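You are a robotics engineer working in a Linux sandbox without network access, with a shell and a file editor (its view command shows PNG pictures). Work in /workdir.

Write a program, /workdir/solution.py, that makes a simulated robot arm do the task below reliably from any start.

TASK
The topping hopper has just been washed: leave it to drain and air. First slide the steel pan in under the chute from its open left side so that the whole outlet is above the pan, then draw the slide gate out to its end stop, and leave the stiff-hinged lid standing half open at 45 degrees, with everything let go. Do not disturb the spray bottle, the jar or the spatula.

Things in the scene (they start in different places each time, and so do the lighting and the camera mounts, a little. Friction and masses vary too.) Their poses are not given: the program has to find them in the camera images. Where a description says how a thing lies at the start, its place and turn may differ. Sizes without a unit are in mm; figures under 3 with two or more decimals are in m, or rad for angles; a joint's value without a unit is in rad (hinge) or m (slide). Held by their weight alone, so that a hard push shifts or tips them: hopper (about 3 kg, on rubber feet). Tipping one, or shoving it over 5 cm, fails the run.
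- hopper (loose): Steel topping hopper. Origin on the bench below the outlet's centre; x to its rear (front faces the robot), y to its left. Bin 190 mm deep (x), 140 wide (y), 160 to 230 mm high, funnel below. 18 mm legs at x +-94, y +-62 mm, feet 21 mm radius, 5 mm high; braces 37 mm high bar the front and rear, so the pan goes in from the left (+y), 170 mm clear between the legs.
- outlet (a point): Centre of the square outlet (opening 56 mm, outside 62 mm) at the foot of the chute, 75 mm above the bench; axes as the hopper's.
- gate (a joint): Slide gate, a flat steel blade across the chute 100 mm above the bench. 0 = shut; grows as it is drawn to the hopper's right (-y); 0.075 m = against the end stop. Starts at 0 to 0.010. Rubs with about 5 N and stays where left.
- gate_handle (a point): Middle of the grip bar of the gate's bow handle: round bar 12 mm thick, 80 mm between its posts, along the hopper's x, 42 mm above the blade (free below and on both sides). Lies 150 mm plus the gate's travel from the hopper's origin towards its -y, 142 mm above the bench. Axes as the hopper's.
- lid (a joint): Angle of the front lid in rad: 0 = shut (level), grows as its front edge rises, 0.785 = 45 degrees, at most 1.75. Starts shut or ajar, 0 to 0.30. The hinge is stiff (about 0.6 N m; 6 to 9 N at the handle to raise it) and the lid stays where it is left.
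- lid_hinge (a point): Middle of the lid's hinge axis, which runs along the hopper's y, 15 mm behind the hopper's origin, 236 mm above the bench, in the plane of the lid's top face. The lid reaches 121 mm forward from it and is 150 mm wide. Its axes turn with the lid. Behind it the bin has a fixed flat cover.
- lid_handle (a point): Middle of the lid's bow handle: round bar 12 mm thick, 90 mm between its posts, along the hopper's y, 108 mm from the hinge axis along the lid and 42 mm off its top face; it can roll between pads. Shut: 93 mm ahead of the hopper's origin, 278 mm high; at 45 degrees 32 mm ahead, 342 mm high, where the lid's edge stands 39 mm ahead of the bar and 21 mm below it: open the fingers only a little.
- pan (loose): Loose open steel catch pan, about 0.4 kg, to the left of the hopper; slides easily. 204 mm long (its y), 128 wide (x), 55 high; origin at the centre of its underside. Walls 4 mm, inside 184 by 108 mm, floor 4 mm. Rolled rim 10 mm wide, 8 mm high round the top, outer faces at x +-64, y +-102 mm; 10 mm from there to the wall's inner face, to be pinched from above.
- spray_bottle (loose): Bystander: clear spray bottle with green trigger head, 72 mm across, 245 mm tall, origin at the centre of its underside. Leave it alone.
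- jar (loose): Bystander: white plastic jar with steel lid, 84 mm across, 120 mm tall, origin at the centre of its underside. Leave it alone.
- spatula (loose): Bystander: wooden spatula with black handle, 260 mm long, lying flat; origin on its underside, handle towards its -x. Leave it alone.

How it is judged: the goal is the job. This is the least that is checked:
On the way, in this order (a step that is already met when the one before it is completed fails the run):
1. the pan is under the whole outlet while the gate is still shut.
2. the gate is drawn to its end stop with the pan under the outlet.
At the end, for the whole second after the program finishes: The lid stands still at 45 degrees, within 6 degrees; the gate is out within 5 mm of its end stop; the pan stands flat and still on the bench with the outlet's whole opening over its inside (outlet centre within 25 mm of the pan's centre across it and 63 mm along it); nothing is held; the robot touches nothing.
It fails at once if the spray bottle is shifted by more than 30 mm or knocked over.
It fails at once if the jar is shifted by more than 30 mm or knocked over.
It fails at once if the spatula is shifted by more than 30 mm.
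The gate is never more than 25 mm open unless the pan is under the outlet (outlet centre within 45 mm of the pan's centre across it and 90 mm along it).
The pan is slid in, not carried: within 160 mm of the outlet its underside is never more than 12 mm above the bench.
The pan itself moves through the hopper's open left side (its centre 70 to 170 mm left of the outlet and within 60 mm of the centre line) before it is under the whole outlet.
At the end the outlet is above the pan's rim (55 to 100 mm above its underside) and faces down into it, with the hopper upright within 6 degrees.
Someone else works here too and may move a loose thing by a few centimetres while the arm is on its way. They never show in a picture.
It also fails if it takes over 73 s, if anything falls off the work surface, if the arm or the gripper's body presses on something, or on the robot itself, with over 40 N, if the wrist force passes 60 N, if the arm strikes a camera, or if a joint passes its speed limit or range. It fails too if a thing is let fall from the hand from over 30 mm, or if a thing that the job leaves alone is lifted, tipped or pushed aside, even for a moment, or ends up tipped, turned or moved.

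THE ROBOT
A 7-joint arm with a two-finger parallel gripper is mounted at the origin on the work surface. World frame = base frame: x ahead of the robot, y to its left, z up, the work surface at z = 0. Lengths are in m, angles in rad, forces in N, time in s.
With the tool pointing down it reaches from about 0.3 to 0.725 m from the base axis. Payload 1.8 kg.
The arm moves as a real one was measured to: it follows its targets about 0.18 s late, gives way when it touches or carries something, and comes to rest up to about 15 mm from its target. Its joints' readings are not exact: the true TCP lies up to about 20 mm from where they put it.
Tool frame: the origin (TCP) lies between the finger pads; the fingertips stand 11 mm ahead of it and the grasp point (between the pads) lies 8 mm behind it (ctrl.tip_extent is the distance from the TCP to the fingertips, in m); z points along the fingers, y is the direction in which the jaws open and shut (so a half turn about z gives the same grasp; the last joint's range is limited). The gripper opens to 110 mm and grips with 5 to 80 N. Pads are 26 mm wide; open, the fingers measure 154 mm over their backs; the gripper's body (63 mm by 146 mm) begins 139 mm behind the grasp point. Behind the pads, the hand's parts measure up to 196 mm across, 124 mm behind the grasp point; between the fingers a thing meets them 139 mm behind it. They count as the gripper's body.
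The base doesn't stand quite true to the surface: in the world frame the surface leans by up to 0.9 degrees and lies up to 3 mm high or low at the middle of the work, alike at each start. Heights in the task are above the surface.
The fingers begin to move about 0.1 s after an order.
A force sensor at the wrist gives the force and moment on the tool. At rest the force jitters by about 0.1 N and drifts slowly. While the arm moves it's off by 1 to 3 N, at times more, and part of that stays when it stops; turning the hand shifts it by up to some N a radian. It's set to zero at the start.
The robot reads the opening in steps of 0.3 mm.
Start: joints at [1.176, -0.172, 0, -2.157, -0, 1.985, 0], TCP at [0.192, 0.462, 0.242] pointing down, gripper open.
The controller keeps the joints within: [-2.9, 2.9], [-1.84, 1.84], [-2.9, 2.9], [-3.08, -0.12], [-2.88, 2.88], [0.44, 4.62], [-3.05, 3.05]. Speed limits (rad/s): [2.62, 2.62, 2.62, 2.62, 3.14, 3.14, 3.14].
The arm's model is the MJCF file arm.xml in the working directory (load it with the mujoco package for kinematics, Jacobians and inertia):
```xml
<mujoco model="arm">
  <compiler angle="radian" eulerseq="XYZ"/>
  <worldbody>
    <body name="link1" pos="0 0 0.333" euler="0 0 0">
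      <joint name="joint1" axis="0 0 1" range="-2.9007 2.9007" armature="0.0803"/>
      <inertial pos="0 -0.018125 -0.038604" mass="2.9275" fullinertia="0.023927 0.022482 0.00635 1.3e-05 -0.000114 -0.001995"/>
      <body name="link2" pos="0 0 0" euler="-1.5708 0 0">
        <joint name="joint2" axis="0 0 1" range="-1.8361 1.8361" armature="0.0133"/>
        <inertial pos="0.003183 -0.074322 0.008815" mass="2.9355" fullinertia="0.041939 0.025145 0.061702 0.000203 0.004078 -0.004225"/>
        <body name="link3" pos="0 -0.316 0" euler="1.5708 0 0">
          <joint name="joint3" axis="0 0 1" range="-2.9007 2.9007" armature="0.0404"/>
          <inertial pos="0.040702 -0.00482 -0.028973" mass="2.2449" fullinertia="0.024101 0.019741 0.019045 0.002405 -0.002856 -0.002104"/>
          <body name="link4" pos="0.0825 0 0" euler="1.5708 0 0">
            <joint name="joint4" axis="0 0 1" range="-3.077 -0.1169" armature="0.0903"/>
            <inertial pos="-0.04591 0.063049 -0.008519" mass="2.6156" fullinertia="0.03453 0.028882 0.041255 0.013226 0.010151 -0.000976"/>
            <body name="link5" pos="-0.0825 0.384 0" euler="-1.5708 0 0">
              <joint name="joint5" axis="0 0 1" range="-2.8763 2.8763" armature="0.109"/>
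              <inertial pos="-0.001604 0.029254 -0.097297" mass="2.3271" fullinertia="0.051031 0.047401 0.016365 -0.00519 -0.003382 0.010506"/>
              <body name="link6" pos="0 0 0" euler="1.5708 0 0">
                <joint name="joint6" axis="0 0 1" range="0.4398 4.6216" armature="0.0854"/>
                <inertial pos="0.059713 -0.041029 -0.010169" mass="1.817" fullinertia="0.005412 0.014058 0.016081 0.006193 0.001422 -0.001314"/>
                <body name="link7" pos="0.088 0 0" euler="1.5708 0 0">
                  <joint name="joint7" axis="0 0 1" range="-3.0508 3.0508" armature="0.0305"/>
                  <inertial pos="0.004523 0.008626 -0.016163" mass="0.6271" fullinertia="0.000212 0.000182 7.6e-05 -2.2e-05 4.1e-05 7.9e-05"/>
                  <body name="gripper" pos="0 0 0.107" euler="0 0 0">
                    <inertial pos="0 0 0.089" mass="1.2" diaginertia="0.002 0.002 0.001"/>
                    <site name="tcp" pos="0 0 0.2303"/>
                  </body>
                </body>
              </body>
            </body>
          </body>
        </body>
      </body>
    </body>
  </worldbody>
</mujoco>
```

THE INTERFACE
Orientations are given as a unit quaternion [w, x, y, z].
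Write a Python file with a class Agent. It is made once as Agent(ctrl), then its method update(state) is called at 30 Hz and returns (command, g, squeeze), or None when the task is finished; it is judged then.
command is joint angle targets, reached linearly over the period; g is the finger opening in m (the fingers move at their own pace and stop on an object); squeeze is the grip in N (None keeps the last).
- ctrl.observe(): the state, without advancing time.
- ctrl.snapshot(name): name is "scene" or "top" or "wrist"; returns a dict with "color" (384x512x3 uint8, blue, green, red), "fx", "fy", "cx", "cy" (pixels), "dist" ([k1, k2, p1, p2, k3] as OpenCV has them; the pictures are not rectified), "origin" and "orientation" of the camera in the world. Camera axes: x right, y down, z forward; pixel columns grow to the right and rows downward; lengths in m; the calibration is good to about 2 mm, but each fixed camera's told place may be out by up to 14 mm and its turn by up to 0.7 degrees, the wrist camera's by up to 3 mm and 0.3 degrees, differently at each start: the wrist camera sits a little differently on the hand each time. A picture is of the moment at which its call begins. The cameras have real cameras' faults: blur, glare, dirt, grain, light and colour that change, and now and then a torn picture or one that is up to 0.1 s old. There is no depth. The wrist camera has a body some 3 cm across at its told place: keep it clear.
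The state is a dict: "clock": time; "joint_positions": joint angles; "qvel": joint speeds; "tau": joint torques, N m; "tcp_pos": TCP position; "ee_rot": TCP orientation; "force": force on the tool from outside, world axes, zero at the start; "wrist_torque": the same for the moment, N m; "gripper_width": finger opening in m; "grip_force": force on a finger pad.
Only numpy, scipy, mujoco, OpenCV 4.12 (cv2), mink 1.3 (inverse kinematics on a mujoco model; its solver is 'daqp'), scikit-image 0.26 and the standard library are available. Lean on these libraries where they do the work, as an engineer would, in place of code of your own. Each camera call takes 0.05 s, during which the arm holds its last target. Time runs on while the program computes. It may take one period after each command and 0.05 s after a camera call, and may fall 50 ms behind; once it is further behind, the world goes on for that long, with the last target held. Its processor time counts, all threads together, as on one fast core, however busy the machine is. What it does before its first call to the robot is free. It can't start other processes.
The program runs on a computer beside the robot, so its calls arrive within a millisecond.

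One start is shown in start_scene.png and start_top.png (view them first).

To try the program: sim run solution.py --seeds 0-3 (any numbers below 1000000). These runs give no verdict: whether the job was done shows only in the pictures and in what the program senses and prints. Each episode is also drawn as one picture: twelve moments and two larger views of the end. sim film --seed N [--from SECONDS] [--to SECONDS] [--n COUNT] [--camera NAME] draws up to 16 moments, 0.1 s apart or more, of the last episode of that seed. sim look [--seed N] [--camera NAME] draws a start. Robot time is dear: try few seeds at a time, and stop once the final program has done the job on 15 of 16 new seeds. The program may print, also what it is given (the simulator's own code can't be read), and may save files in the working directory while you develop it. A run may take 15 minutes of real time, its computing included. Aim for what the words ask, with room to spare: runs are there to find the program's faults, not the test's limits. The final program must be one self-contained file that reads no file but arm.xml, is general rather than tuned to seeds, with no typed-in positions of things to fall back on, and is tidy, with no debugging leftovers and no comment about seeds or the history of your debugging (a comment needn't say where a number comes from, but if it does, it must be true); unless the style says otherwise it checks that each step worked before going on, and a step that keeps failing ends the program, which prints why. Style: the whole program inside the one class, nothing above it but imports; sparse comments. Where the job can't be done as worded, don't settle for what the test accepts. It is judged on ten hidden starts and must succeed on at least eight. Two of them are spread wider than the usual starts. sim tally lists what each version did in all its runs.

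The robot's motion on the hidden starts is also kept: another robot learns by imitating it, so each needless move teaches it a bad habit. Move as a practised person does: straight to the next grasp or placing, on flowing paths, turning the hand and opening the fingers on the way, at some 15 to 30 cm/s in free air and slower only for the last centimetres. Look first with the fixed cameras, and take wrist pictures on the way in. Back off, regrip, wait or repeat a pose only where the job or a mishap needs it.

View /workdir/start_scene.png

View /workdir/start_top.png

```bash
cd /workdir; ls -la; sim --help; nproc; python -V
```

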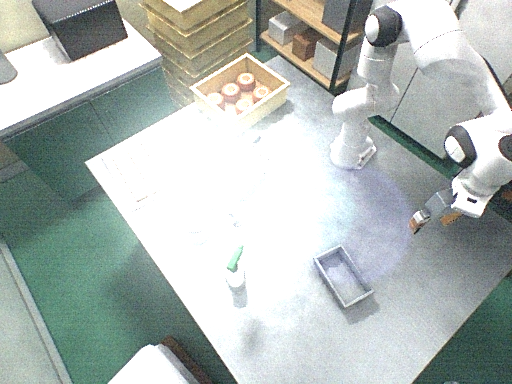

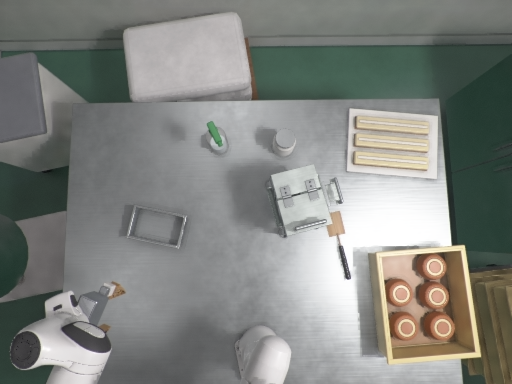

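```text
total 536
drwxr-xr-x  3 agent agent   4096 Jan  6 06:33 .
drwxr-xr-x 23 root  root    4096 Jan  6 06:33 ..
-rw-r--r--  1 agent agent   2522 Jan  1  1970 arm.xml
drwxr-xr-x  2 agent agent   4096 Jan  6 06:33 pics
-rw-r--r--  1 agent agent 314462 Jan  1  1970 start_scene.png
-rw-r--r--  1 agent agent 213829 Jan  1  1970 start_top.png
usage: sim [-h] {run,look,film,tally} ...

positional arguments:
  {run,look,film,tally}

options:
  -h, --help            show this help message and exit
4
Python 3.13.15
```

```bash
cd /workdir; for c in run look film tally; do sim $c --help; done; ls pics; cat arm.xml | head -5; time sim look --seed 1; ls pics
```

```text
usage: sim run [-h] [--seeds SEEDS] [--film] program

positional arguments:
  program

options:
  -h, --help     show this help message and exit
  --seeds SEEDS
  --film
usage: sim look [-h] [--seed SEED] [--camera CAMERA]

options:
  -h, --help       show this help message and exit
  --seed SEED
  --camera CAMERA
usage: sim film [-h] [--seed SEED] [--from START] [--to STOP] [--n N]
                [--camera CAMERA]

options:
  -h, --help       show this help message and exit
  --seed SEED
  --from START
  --to STOP
  --n N
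  --camera CAMERA
usage: sim tally [-h] [program]

positional arguments:
  program

options:
  -h, --help  show this help message and exit
<mujoco model="arm">
  <compiler angle="radian" eulerseq="XYZ"/>
  <worldbody>
    <body name="link1" pos="0 0 0.333" euler="0 0 0">
      <joint name="joint1" axis="0 0 1" range="-2.9007 2.9007" armature="0.0803"/>
picture: /workdir/pics/look_1.png
look_1.png

real	0m1.995s
user	0m0.028s
sys	0m0.005s
```

```bash
cd /workdir; mkdir -p dev data; cat > dev/cap.py <<'E'
import numpy as np, pickle, time, os
class Agent:
    def __init__(s, ctrl):
        s.c=ctrl
    def update(s, st):
        d={'st':st}
        for n in ('top','scene','wrist'):
            d[n]=[s.c.snapshot(n) for _ in range(2)]
        k=len([f for f in os.listdir('/workdir/data') if f.startswith('cap')])
        pickle.dump(d,open(f'/workdir/data/cap_{time.time_ns()}_{os.getpid()}.pkl','wb'))
        print({k:v for k,v in st.items()}, s.c.tip_extent)
        for n in ('top','scene','wrist'):
            print(n,{k:v for k,v in d[n][0].items() if k!='color'})
        return None
E
time sim run dev/cap.py --seeds 0-1; ls data pics
```

View /workdir/pics/look_1.png

```text
seed 0: ran (1.6 s)
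  peaks (forces smoothed over 0.04 s; joint_speed as a share of its limit): {'wrist_N': 0.05, 'joint_speed': 0.0}
  printed:
    {'clock': 0.0, 'joint_positions': array([ 1.17599014e+00, -1.72609104e-01, -5.42929888e-05, -2.15585860e+00,
            2.84707905e-08,  1.98493536e+00,  1.85931310e-05]), 'qvel': array([-0.00354639, -0.00127351, -0.00283498, -0.00050166,  0.00131397,
            0.0054094 ,  0.00050468]), 'tau': array([ -0.06236673, -26.72105058,  -0.2401567 ,  24.87461358,
             0.74448088,   2.5659903 ,   0.13180138]), 'tcp_pos': array([0.19250672, 0.46192912, 0.24297482]), 'ee_rot': array([-4.71446843e-04,  8.32074175e-01,  5.54663733e-01,  6.98779290e-04]), 'force': array([0., 0., 0.]), 'wrist_torque': array([-0.00142898, -0.00092432, -0.00214941]), 'grip_force': 0.0, 'gripper_width': 0.1106} 0.011
    top {'fx': 347.168, 'fy': 346.76800000000003, 'cx': 255.836, 'cy': 190.57999999999998, 'dist': array([-0.05389,  0.05909, -0.00084,  0.00067, -0.01916]), 'origin': array([ 0.42471672, -0.00600757,  1.32974023]), 'orientation': array([ 0.03624208, -0.70155747,  0.71050242, -0.04110892])}
    scene {'fx': 327.84000000000003, 'fy': 327.84000000000003, 'cx': 253.34, 'cy': 196.54000000000002, 'dist': array([0.05, 0.  , 0.  , 0.  , 0.  ]), 'origin': array([0.89904108, 0.48579556, 1.26660593]), 'orientation': array([-0.08618664,  0.30164307,  0.91868285, -0.2400107 ])}
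    wrist {'fx': 392.40000000000003, 'fy': 392.40000000000003, 'cx': 253.036, 'cy': 173.66, 'dist': array([-0.,  0.,  0.,  0.,  0.]), 'origin': array([0.23324955, 0.5158008 , 0.45251257]), 'orientation': array([ 0.09911727,  0.97552725, -0.19531343, -0.01936511])}
seed 1: ran (1.6 s)
  peaks (forces smoothed over 0.04 s; joint_speed as a share of its limit): {'wrist_N': 0.05, 'joint_speed': 0.0}
  printed:
    {'clock': 0.0, 'joint_positions': array([ 1.17600198e+00, -1.72598251e-01, -7.08078410e-05, -2.15587039e+00,
            3.37371680e-06,  1.98496668e+00, -4.81363257e-06]), 'qvel': array([-3.03932698e-03,  1.42394189e-05,  3.78059555e-03,  2.49807865e-03,
            1.74923034e-03,  2.77736393e-03,  1.49810548e-03]), 'tau': array([ -0.06111344, -26.71172488,  -0.2356735 ,  24.88571478,
             0.7527881 ,   2.56957202,   0.13165536]), 'tcp_pos': array([0.19250949, 0.46193304, 0.24296658]), 'ee_rot': array([-4.76299399e-04,  8.32069281e-01,  5.54671067e-01,  7.00762048e-04]), 'force': array([0., 0., 0.]), 'wrist_torque': array([ 0.00212106, -0.00485289,  0.00143578]), 'grip_force': 0.0, 'gripper_width': 0.1106} 0.011
    top {'fx': 347.168, 'fy': 346.76800000000003, 'cx': 255.836, 'cy': 190.57999999999998, 'dist': array([-0.05389,  0.05909, -0.00084,  0.00067, -0.01916]), 'origin': array([0.39737924, 0.0076555 , 1.3444989 ]), 'orientation': array([ 0.0430483 , -0.69874801,  0.71287455, -0.04132724])}
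    scene {'fx': 327.84000000000003, 'fy': 327.84000000000003, 'cx': 253.34, 'cy': 196.54000000000002, 'dist': array([0.05, 0.  , 0.  , 0.  , 0.  ]), 'origin': array([0.90509947, 0.46649797, 1.22063545]), 'orientation': array([-0.0852212 ,  0.31704485,  0.91438234, -0.23690684])}
    wrist {'fx': 392.40000000000003, 'fy': 392.40000000000003, 'cx': 253.036, 'cy': 173.66, 'dist': array([-0.,  0.,  0.,  0.,  0.]), 'origin': array([0.23324741, 0.51580208, 0.45251033]), 'orientation': array([ 0.09911727,  0.97552725, -0.19531343, -0.01936511])}
2 run
data:
cap_1799217227731251886_966.pkl
cap_1799217228507734960_965.pkl

pics:
look_1.png

real	0m3.868s
user	0m0.035s
sys	0m0.004s
```

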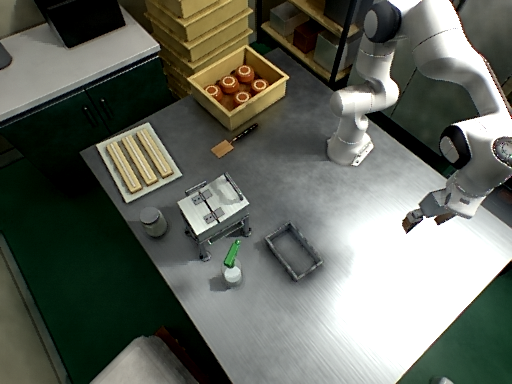

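```bash
cd /workdir; rm data/*; cat > dev/cap.py <<'E'
import numpy as np, pickle, time, os
class Agent:
    def __init__(s, ctrl):
        s.c=ctrl
    def update(s, st):
        d={'st':st}
        for n in ('top','scene','wrist'):
            d[n]=[s.c.snapshot(n) for _ in range(2)]
        f=f'/workdir/data/tmp_{time.time_ns()}_{os.getpid()}.pkl'
        pickle.dump(d,open(f,'wb'))
        print('FILE',f)
        return None
E
cat > dev/ren.py <<'E'
import sys,re,os
seed=None
for l in sys.stdin:
    m=re.match(r'seed (\d+)',l)
    if m: seed=m.group(1)
    m=re.search(r'FILE (\S+)',l)
    if m: os.rename(m.group(1),f'/workdir/data/{sys.argv[1]}_{seed}.pkl')
    else: print(l,end='')
E
sim run dev/cap.py --seeds 0-23 | python dev/ren.py cap >/dev/null; ls data
cat > dev/mont.py <<'E'
import pickle,cv2,numpy as np,sys
for cam in('top','scene','wrist'):
  for b in range(2):
    ims=[]
    for s in range(b*12,b*12+12):
        im=pickle.load(open(f'data/cap_{s}.pkl','rb'))[cam][0]['color'].copy()
        cv2.putText(im,str(s),(5,25),0,.8,(0,0,255),2); ims.append(im)
    cv2.imwrite(f'pics/m_{cam}{b}.png',np.vstack([np.hstack(ims[i:i+4]) for i in range(0,12,4)]))
E
python dev/mont.py
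```

View /workdir/pics/m_top0.png

View /workdir/pics/m_top1.png

View /workdir/pics/m_scene0.png

View /workdir/pics/m_wrist0.png

```text
cap_0.pkl
cap_1.pkl
cap_10.pkl
cap_11.pkl
cap_12.pkl
cap_13.pkl
cap_14.pkl
cap_15.pkl
cap_16.pkl
cap_17.pkl
cap_18.pkl
cap_19.pkl
cap_2.pkl
cap_20.pkl
cap_21.pkl
cap_22.pkl
cap_23.pkl
cap_3.pkl
cap_4.pkl
cap_5.pkl
cap_6.pkl
cap_7.pkl
cap_8.pkl
cap_9.pkl
```

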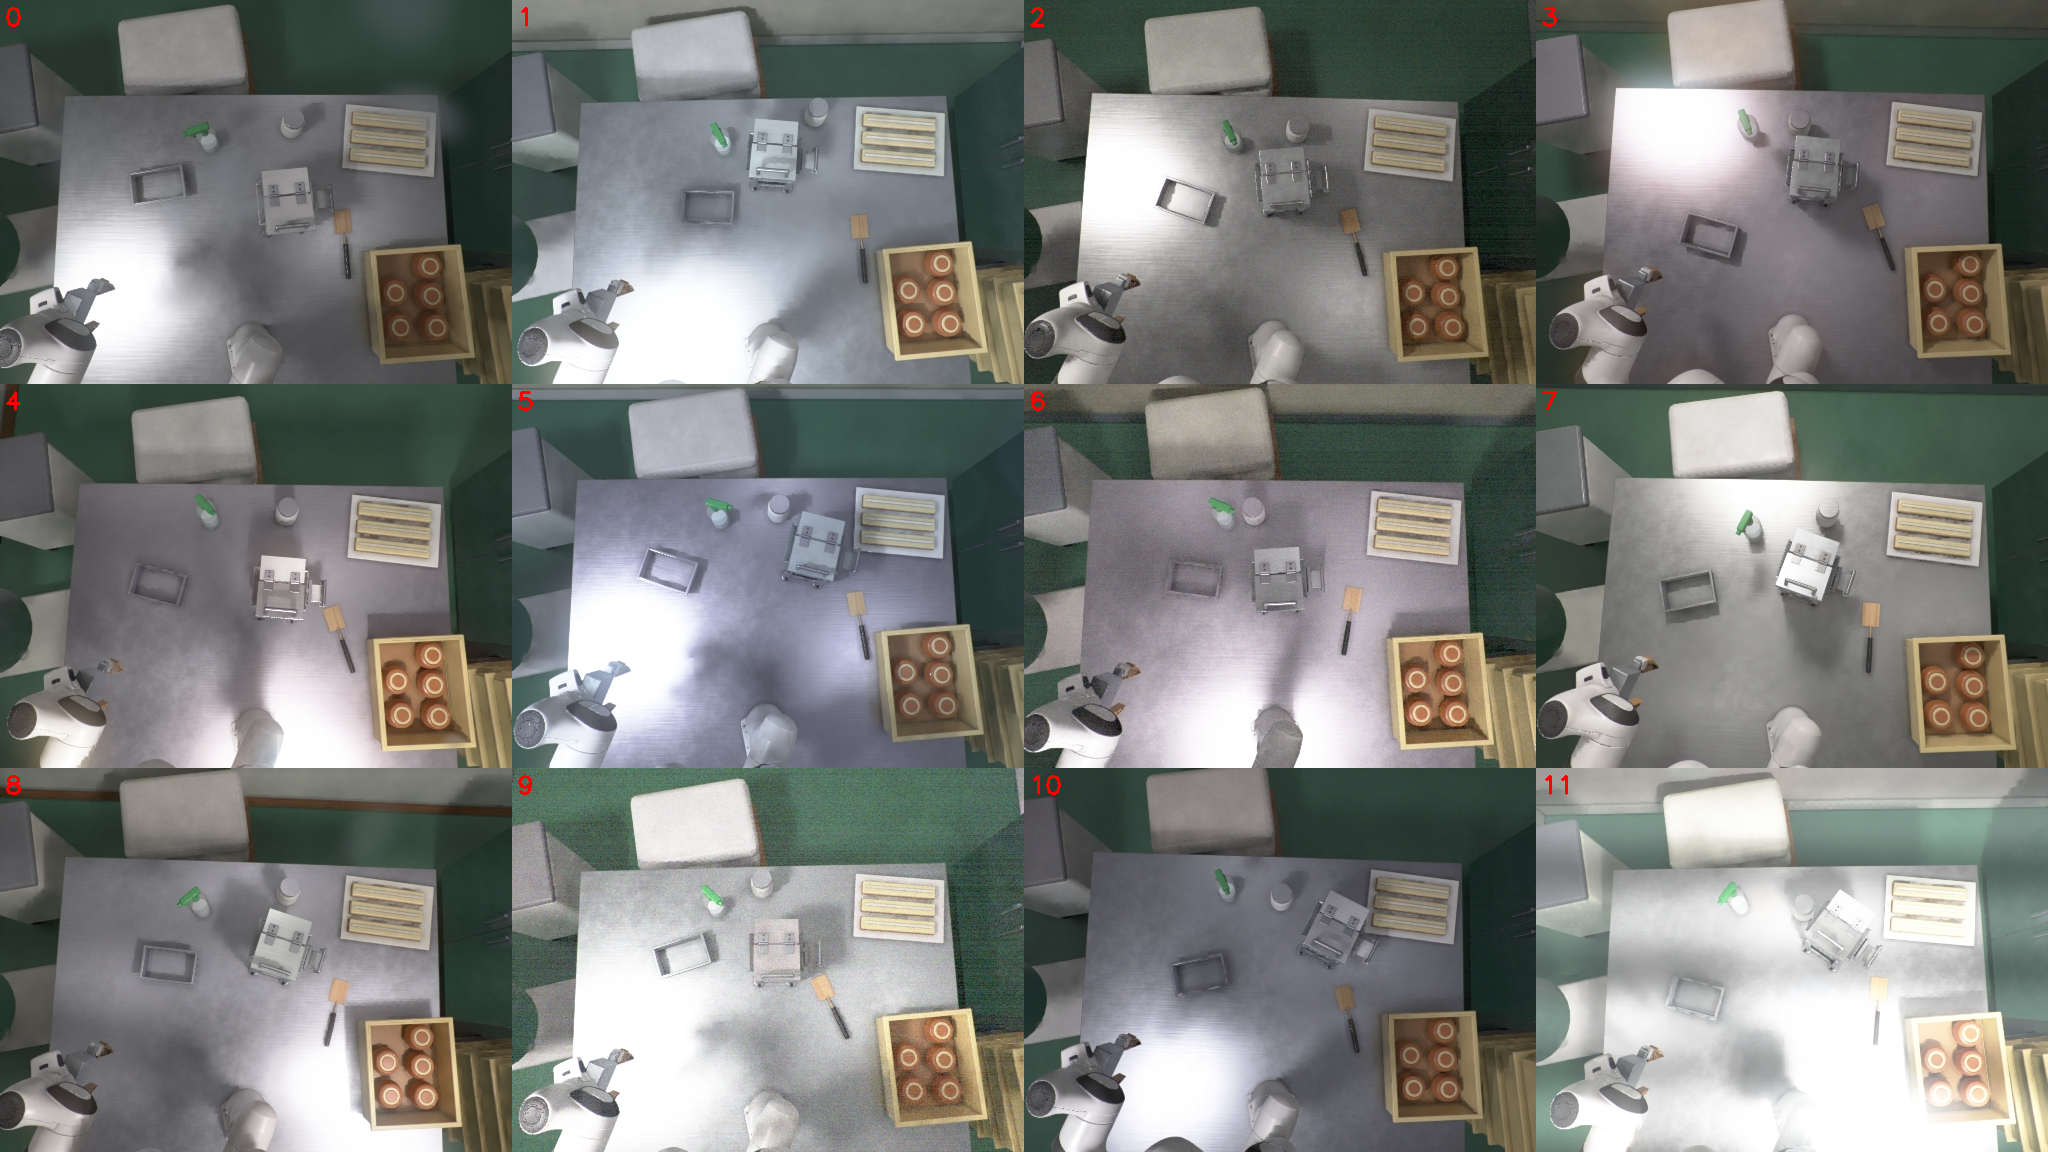

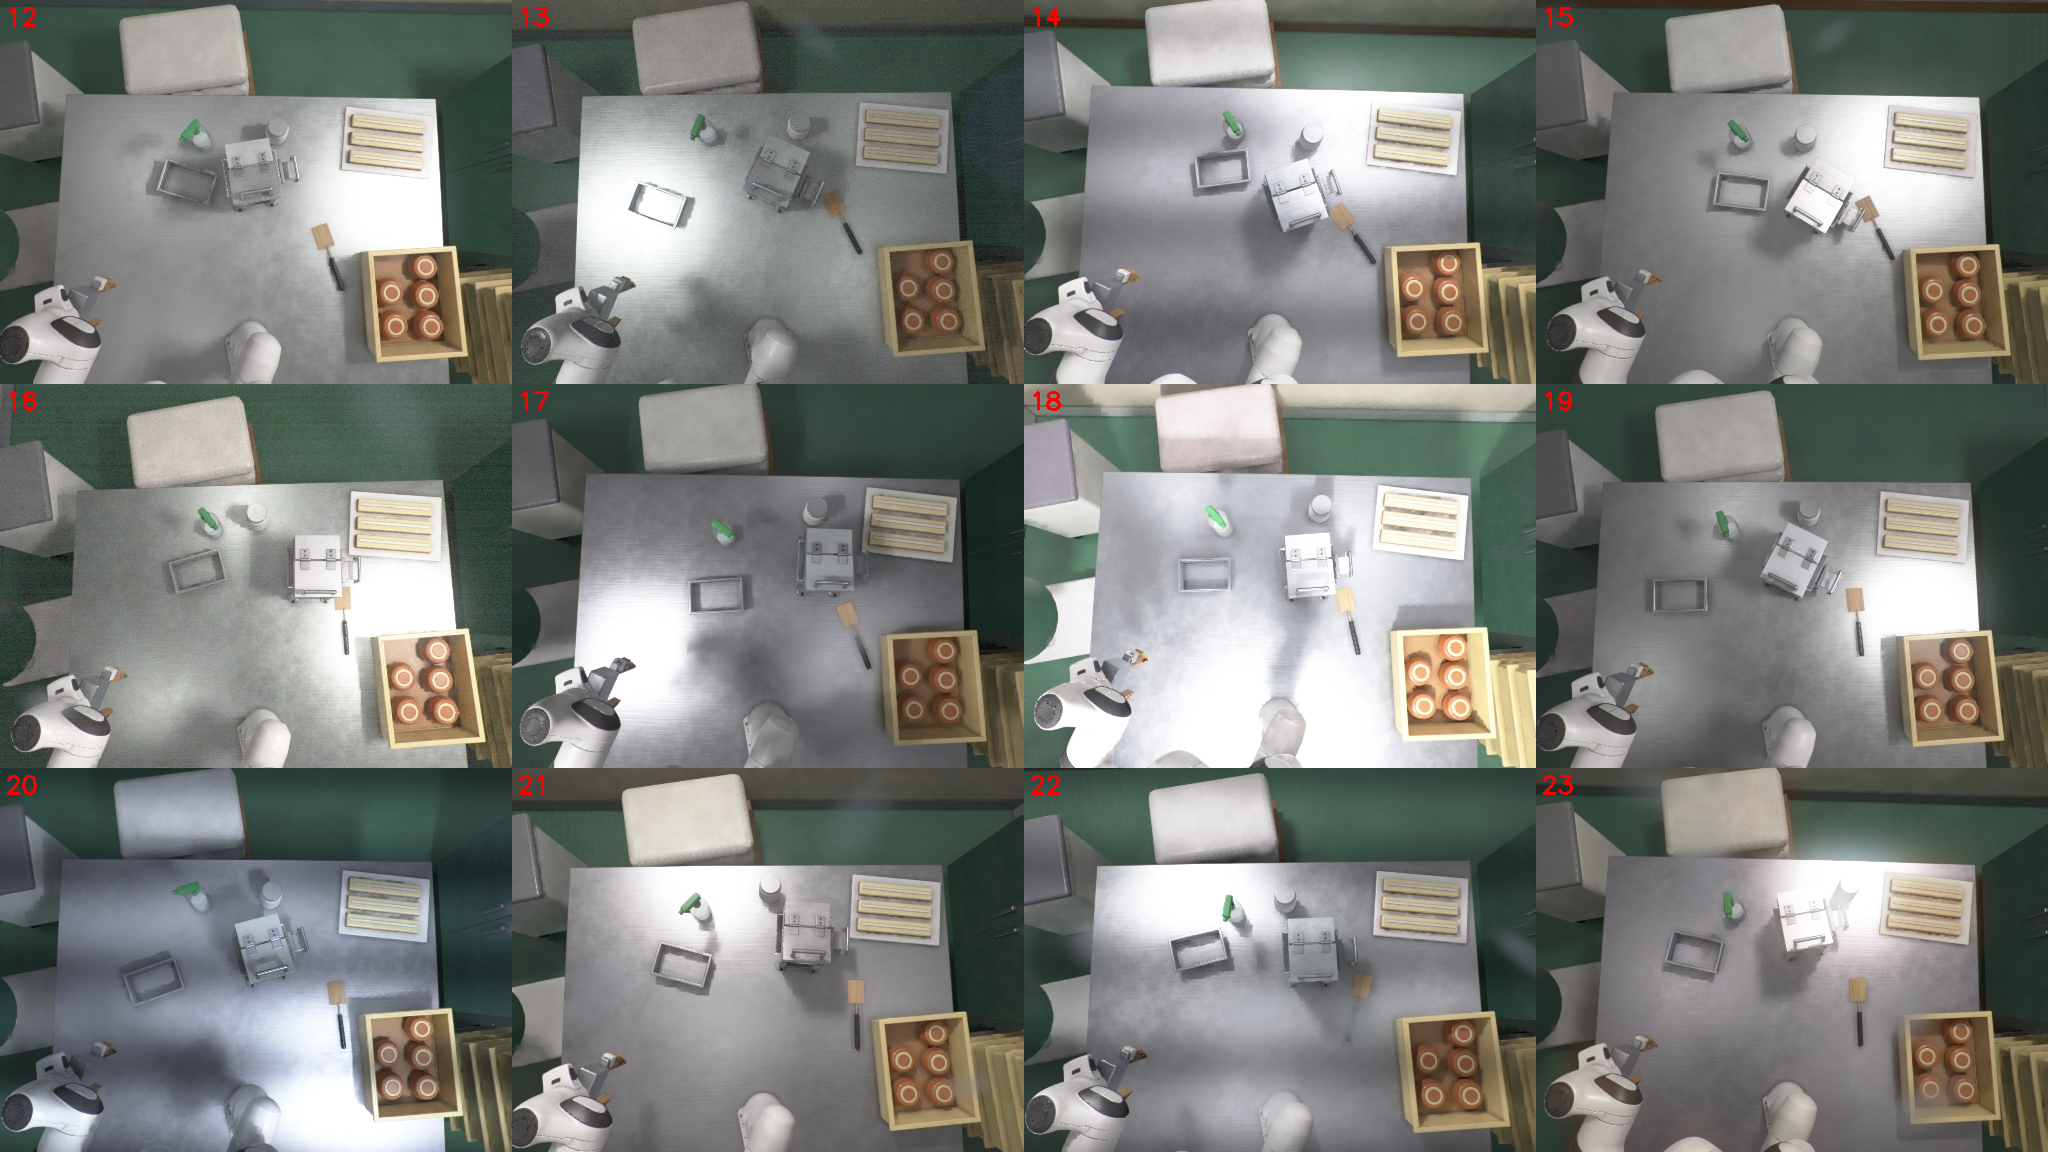

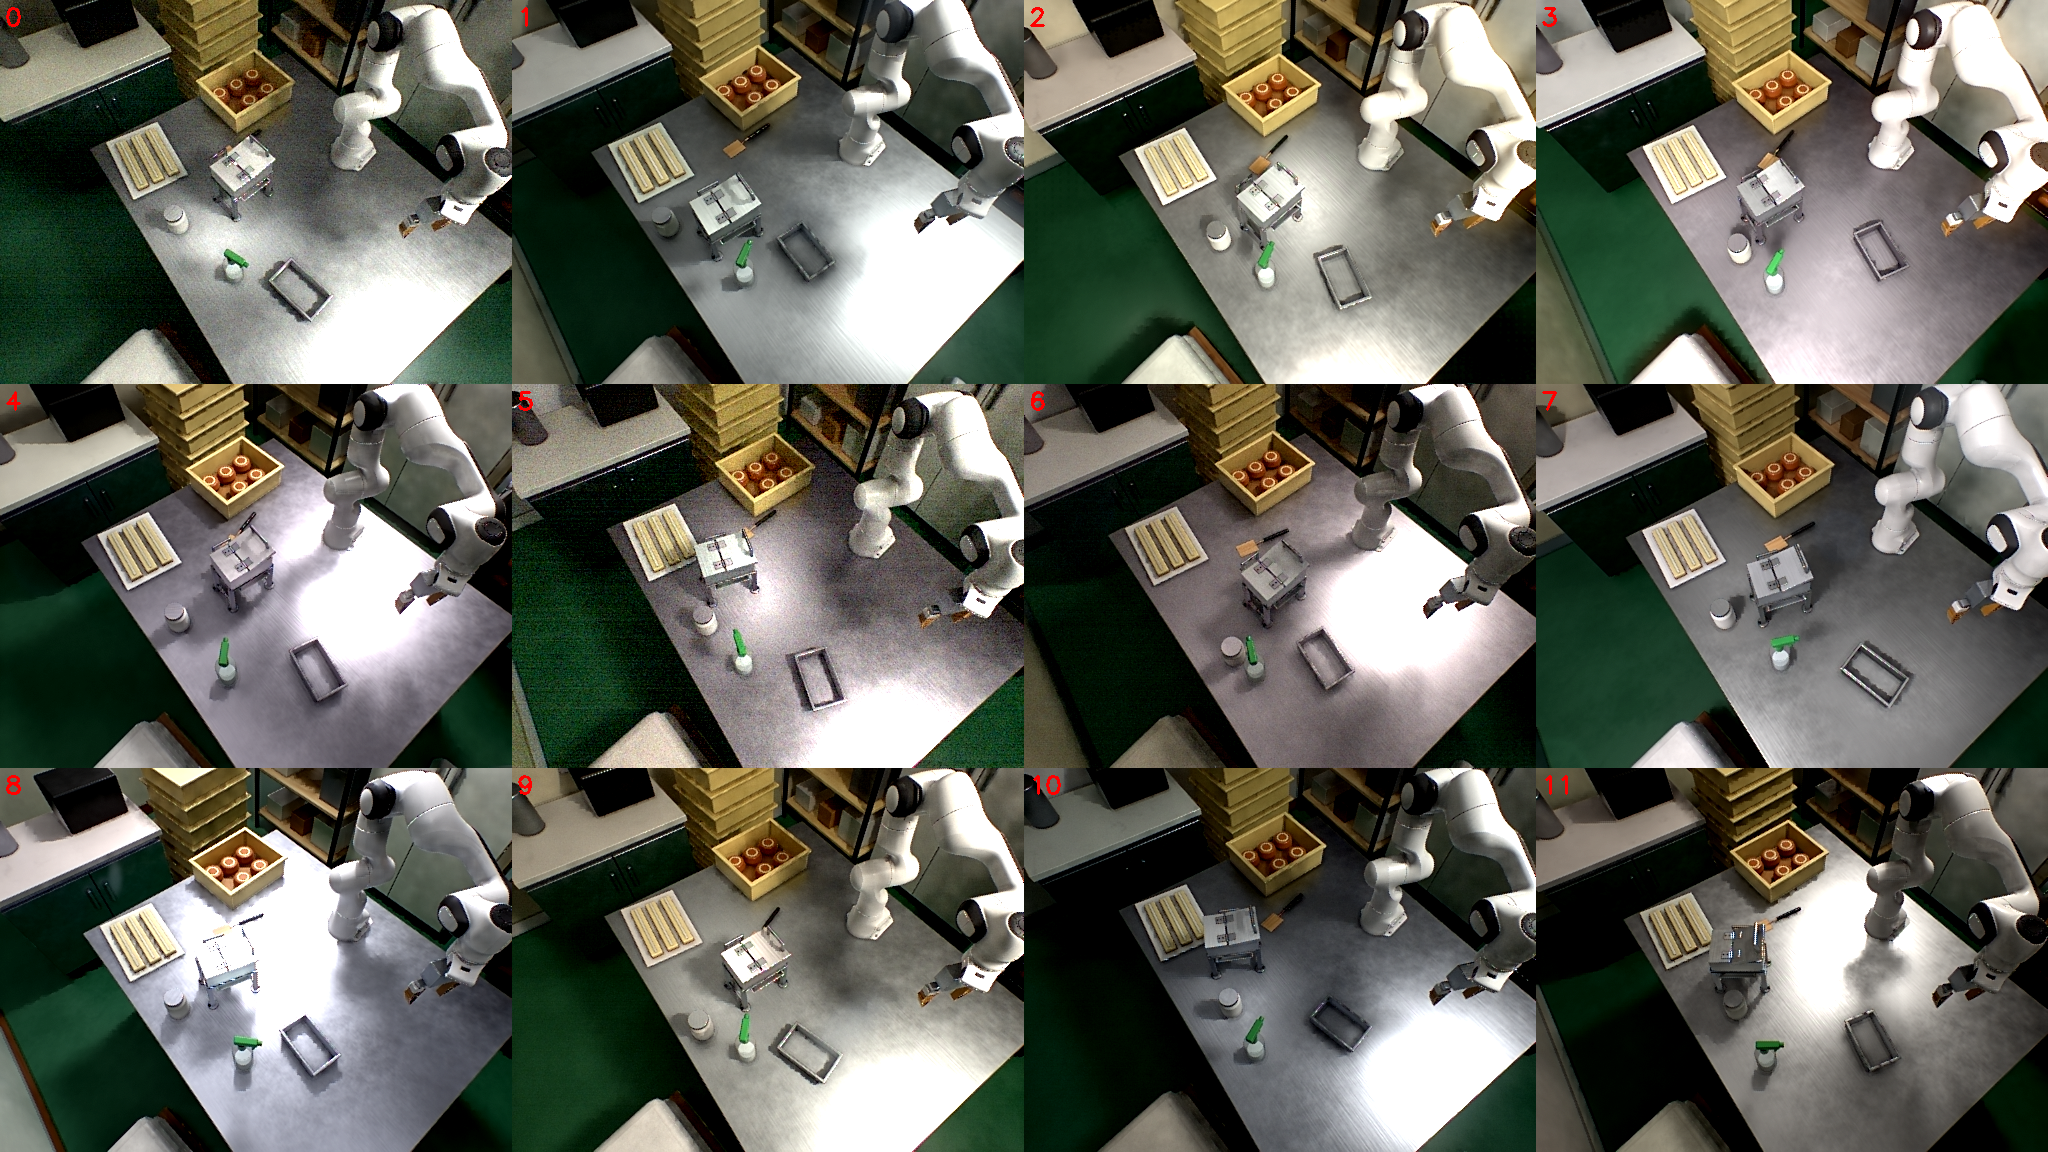

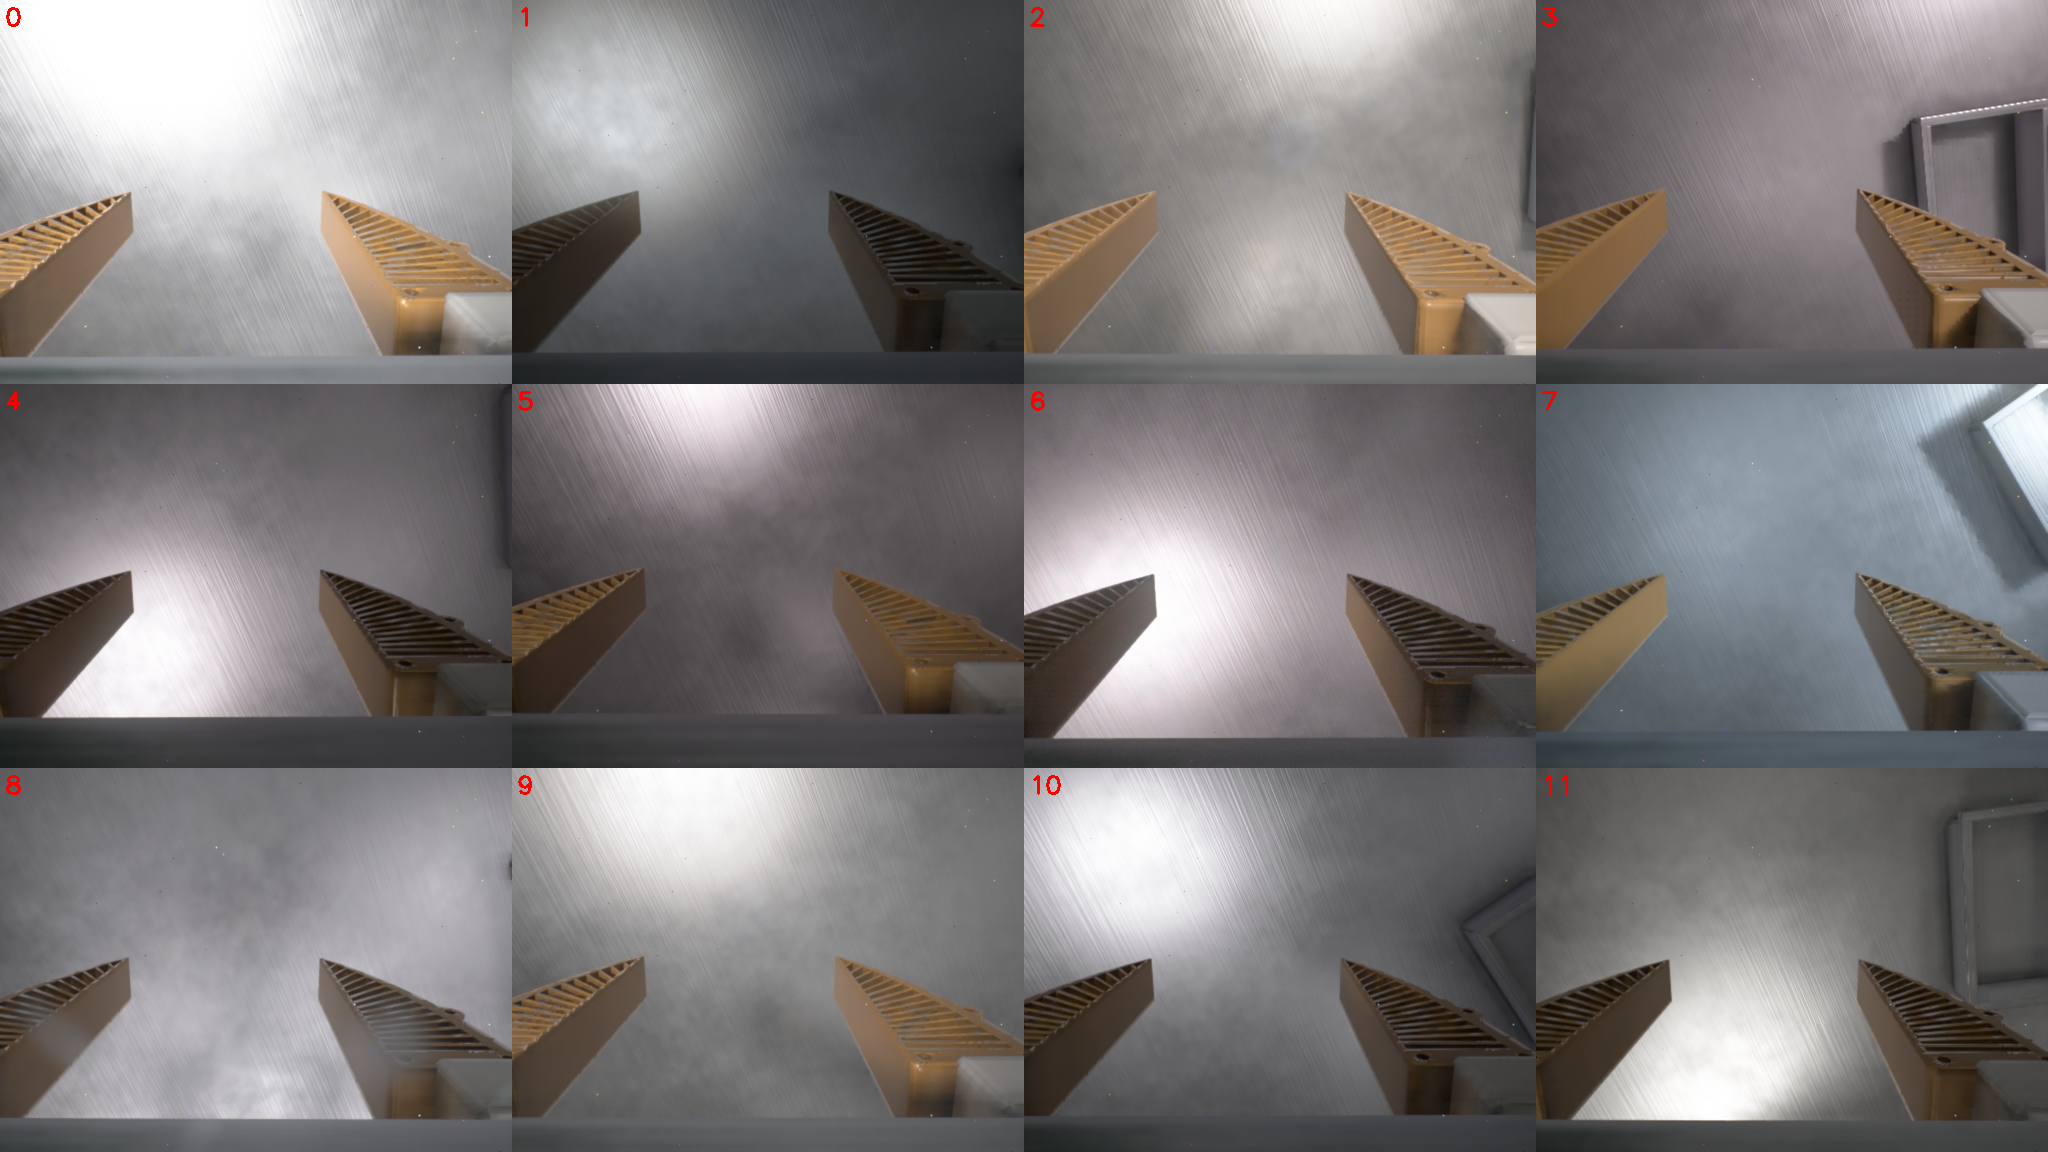

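```bash
cd /workdir; cat > dev/z.py <<'E'
import pickle,cv2,numpy as np,sys
from scipy.spatial.transform import Rotation as R
ims=[]
for s,cam,(u,v) in [(4,'top',(285,205)),(18,'top',(290,185)),(19,'top',(265,180)),(7,'scene',(245,200)),(1,'scene',(215,215)),(6,'scene',(250,195))]:
    d=pickle.load(open(f'data/cap_{s}.pkl','rb'))
    im=(d[cam][0]['color']/2+d[cam][1]['color']/2).astype(np.uint8)[v-55:v+55,u-55:u+55]
    ims.append(cv2.resize(im,None,fx=5,fy=5,interpolation=cv2.INTER_CUBIC))
    st=d['st'];w=d['wrist'][0]
    Rt=R.from_quat(st['ee_rot'],scalar_first=True);Rc=R.from_quat(w['orientation'],scalar_first=True)
    print(Rt.inv().apply(w['origin']-st['tcp_pos']),(Rt.inv()*Rc).as_matrix().round(3).tolist())
print(Rt.as_matrix())
cv2.imwrite('pics/z.png',np.vstack([np.hstack(ims[:3]),np.hstack(ims[3:])]))
E
python dev/z.py
```

View /workdir/pics/z.png

```text
[ 0.06574582  0.0168811  -0.20942377] [[-0.0, -0.979, -0.203], [1.0, -0.0, 0.001], [-0.001, -0.203, 0.979]]
[ 0.06575486  0.0168817  -0.20943406] [[-0.0, -0.979, -0.203], [1.0, -0.0, 0.001], [-0.001, -0.203, 0.979]]
[ 0.06575008  0.01687135 -0.20942845] [[-0.0, -0.979, -0.203], [1.0, -0.0, 0.001], [-0.001, -0.203, 0.979]]
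[ 0.06575566  0.0168682  -0.20944002] [[-0.0, -0.979, -0.203], [1.0, -0.0, 0.001], [-0.001, -0.203, 0.979]]
[ 0.06574986  0.01687764 -0.20943289] [[-0.0, -0.979, -0.203], [1.0, -0.0, 0.001], [-0.001, -0.203, 0.979]]
[ 0.06575019  0.01687025 -0.20942123] [[-0.0, -0.979, -0.203], [1.0, -0.0, 0.001], [-0.001, -0.203, 0.979]]
[[ 3.84686596e-01  9.23047011e-01  6.62031160e-04]
 [ 9.23045645e-01 -3.84687166e-01  1.58776961e-03]
 [ 1.72026088e-03  2.91293388e-07 -9.99998520e-01]]
```

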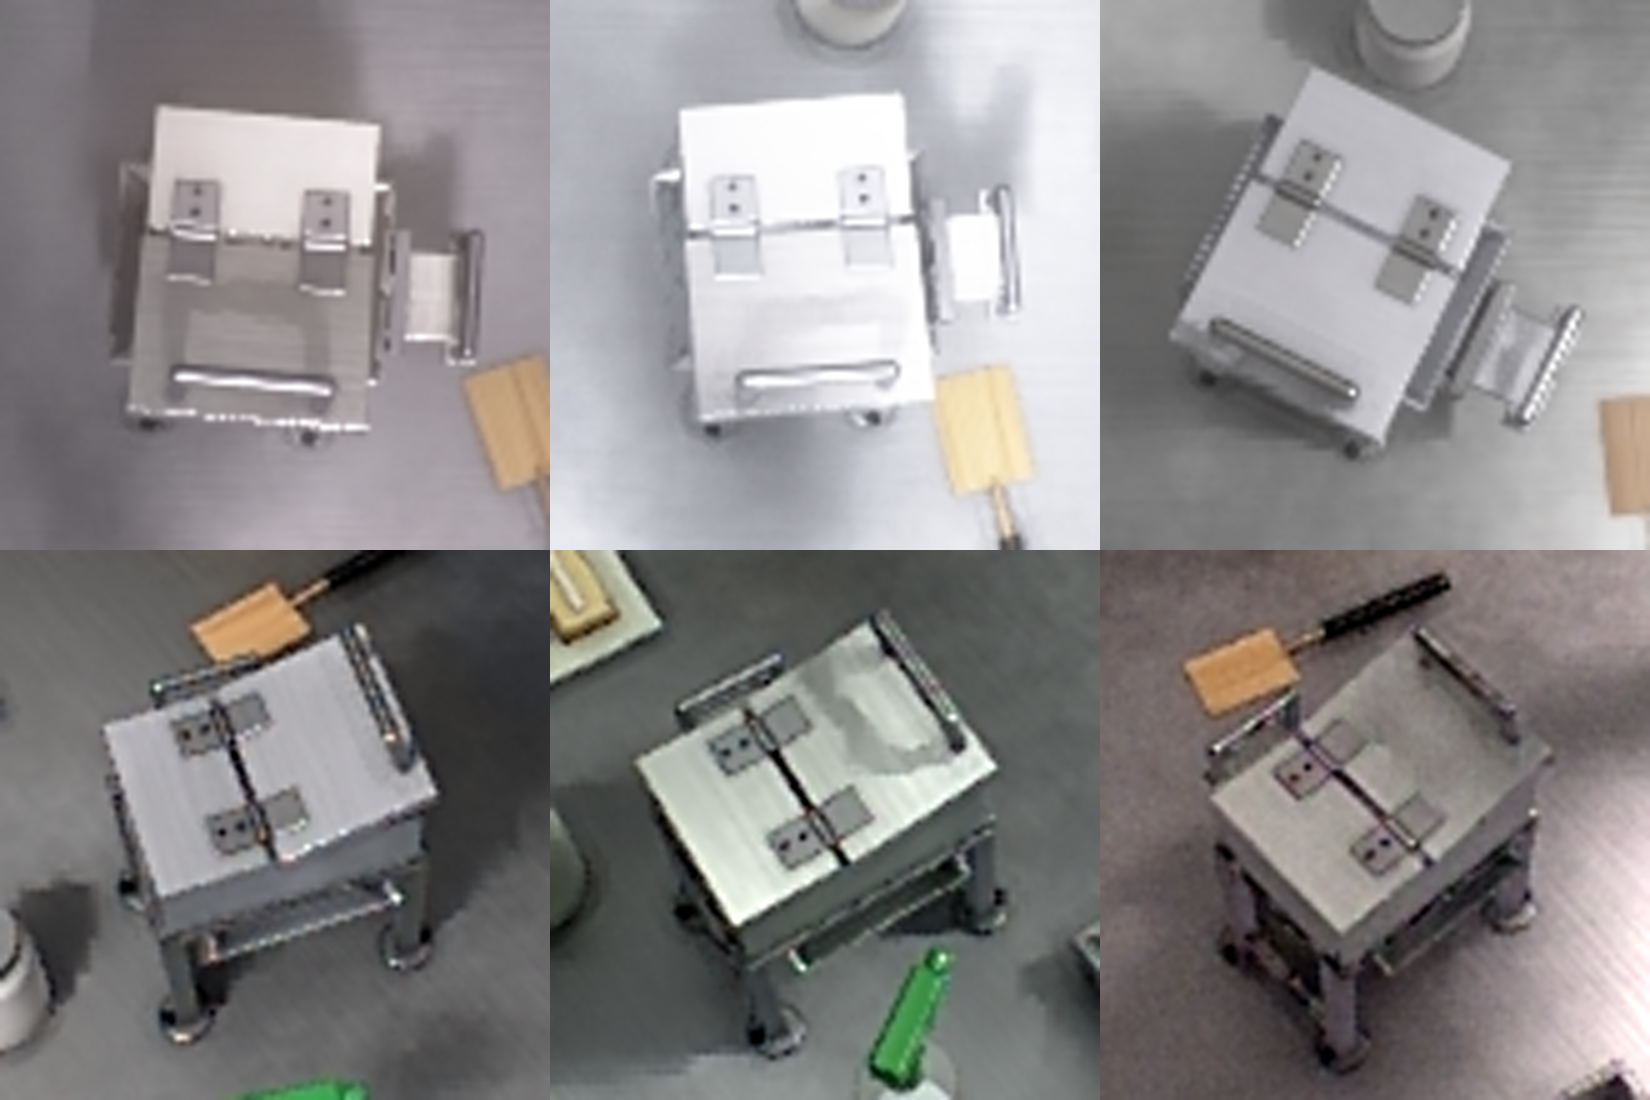

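```bash
cd /workdir; cat > dev/u.py <<'E'
import pickle,cv2,numpy as np
from scipy.spatial.transform import Rotation as R
def K(s): return np.array([[s['fx'],0,s['cx']],[0,s['fy'],s['cy']],[0,0,1]])
def Rc(s): return R.from_quat(s['orientation'],scalar_first=True).as_matrix()
def ray(s,u,v):
    n=cv2.undistortPoints(np.array([[[u,v]]],float),K(s),s['dist'])[0,0]
    return Rc(s)@np.r_[n,1]
def back(s,u,v,z):
    d=ray(s,u,v); return s['origin']+d*(z-s['origin'][2])/d[2]
def proj(s,P):
    P=(np.asarray(P,float).reshape(-1,3)-s['origin'])@Rc(s)
    return cv2.projectPoints(P,np.zeros(3),np.zeros(3),K(s),s['dist'])[0][:,0]
def load(n): return pickle.load(open(f'/workdir/data/{n}.pkl','rb'))
E
cd dev; python -c "
from u import *
s=load('cap_19')['top'][0]
f=lambda u,v,z:back(s,210+(u-1100+.5)/5-.5,125+(v+.5)/5-.5,z)
for p in [(1311,68),(1511,161),(1254,175),(1458,270),(1171,334),(1384,444)]: print(f(*p,.236))
print(back(s,142,211,.055))
"
```

```text
[0.72719397 0.00985219 0.236     ]
[ 0.66659562 -0.12043243  0.236     ]
[0.65592506 0.04613971 0.236     ]
[ 0.59484765 -0.08595821  0.236     ]
[0.55190959 0.09811419 0.236     ]
[ 0.48244455 -0.03874498  0.236     ]
[0.49442698 0.417533   0.055     ]
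```

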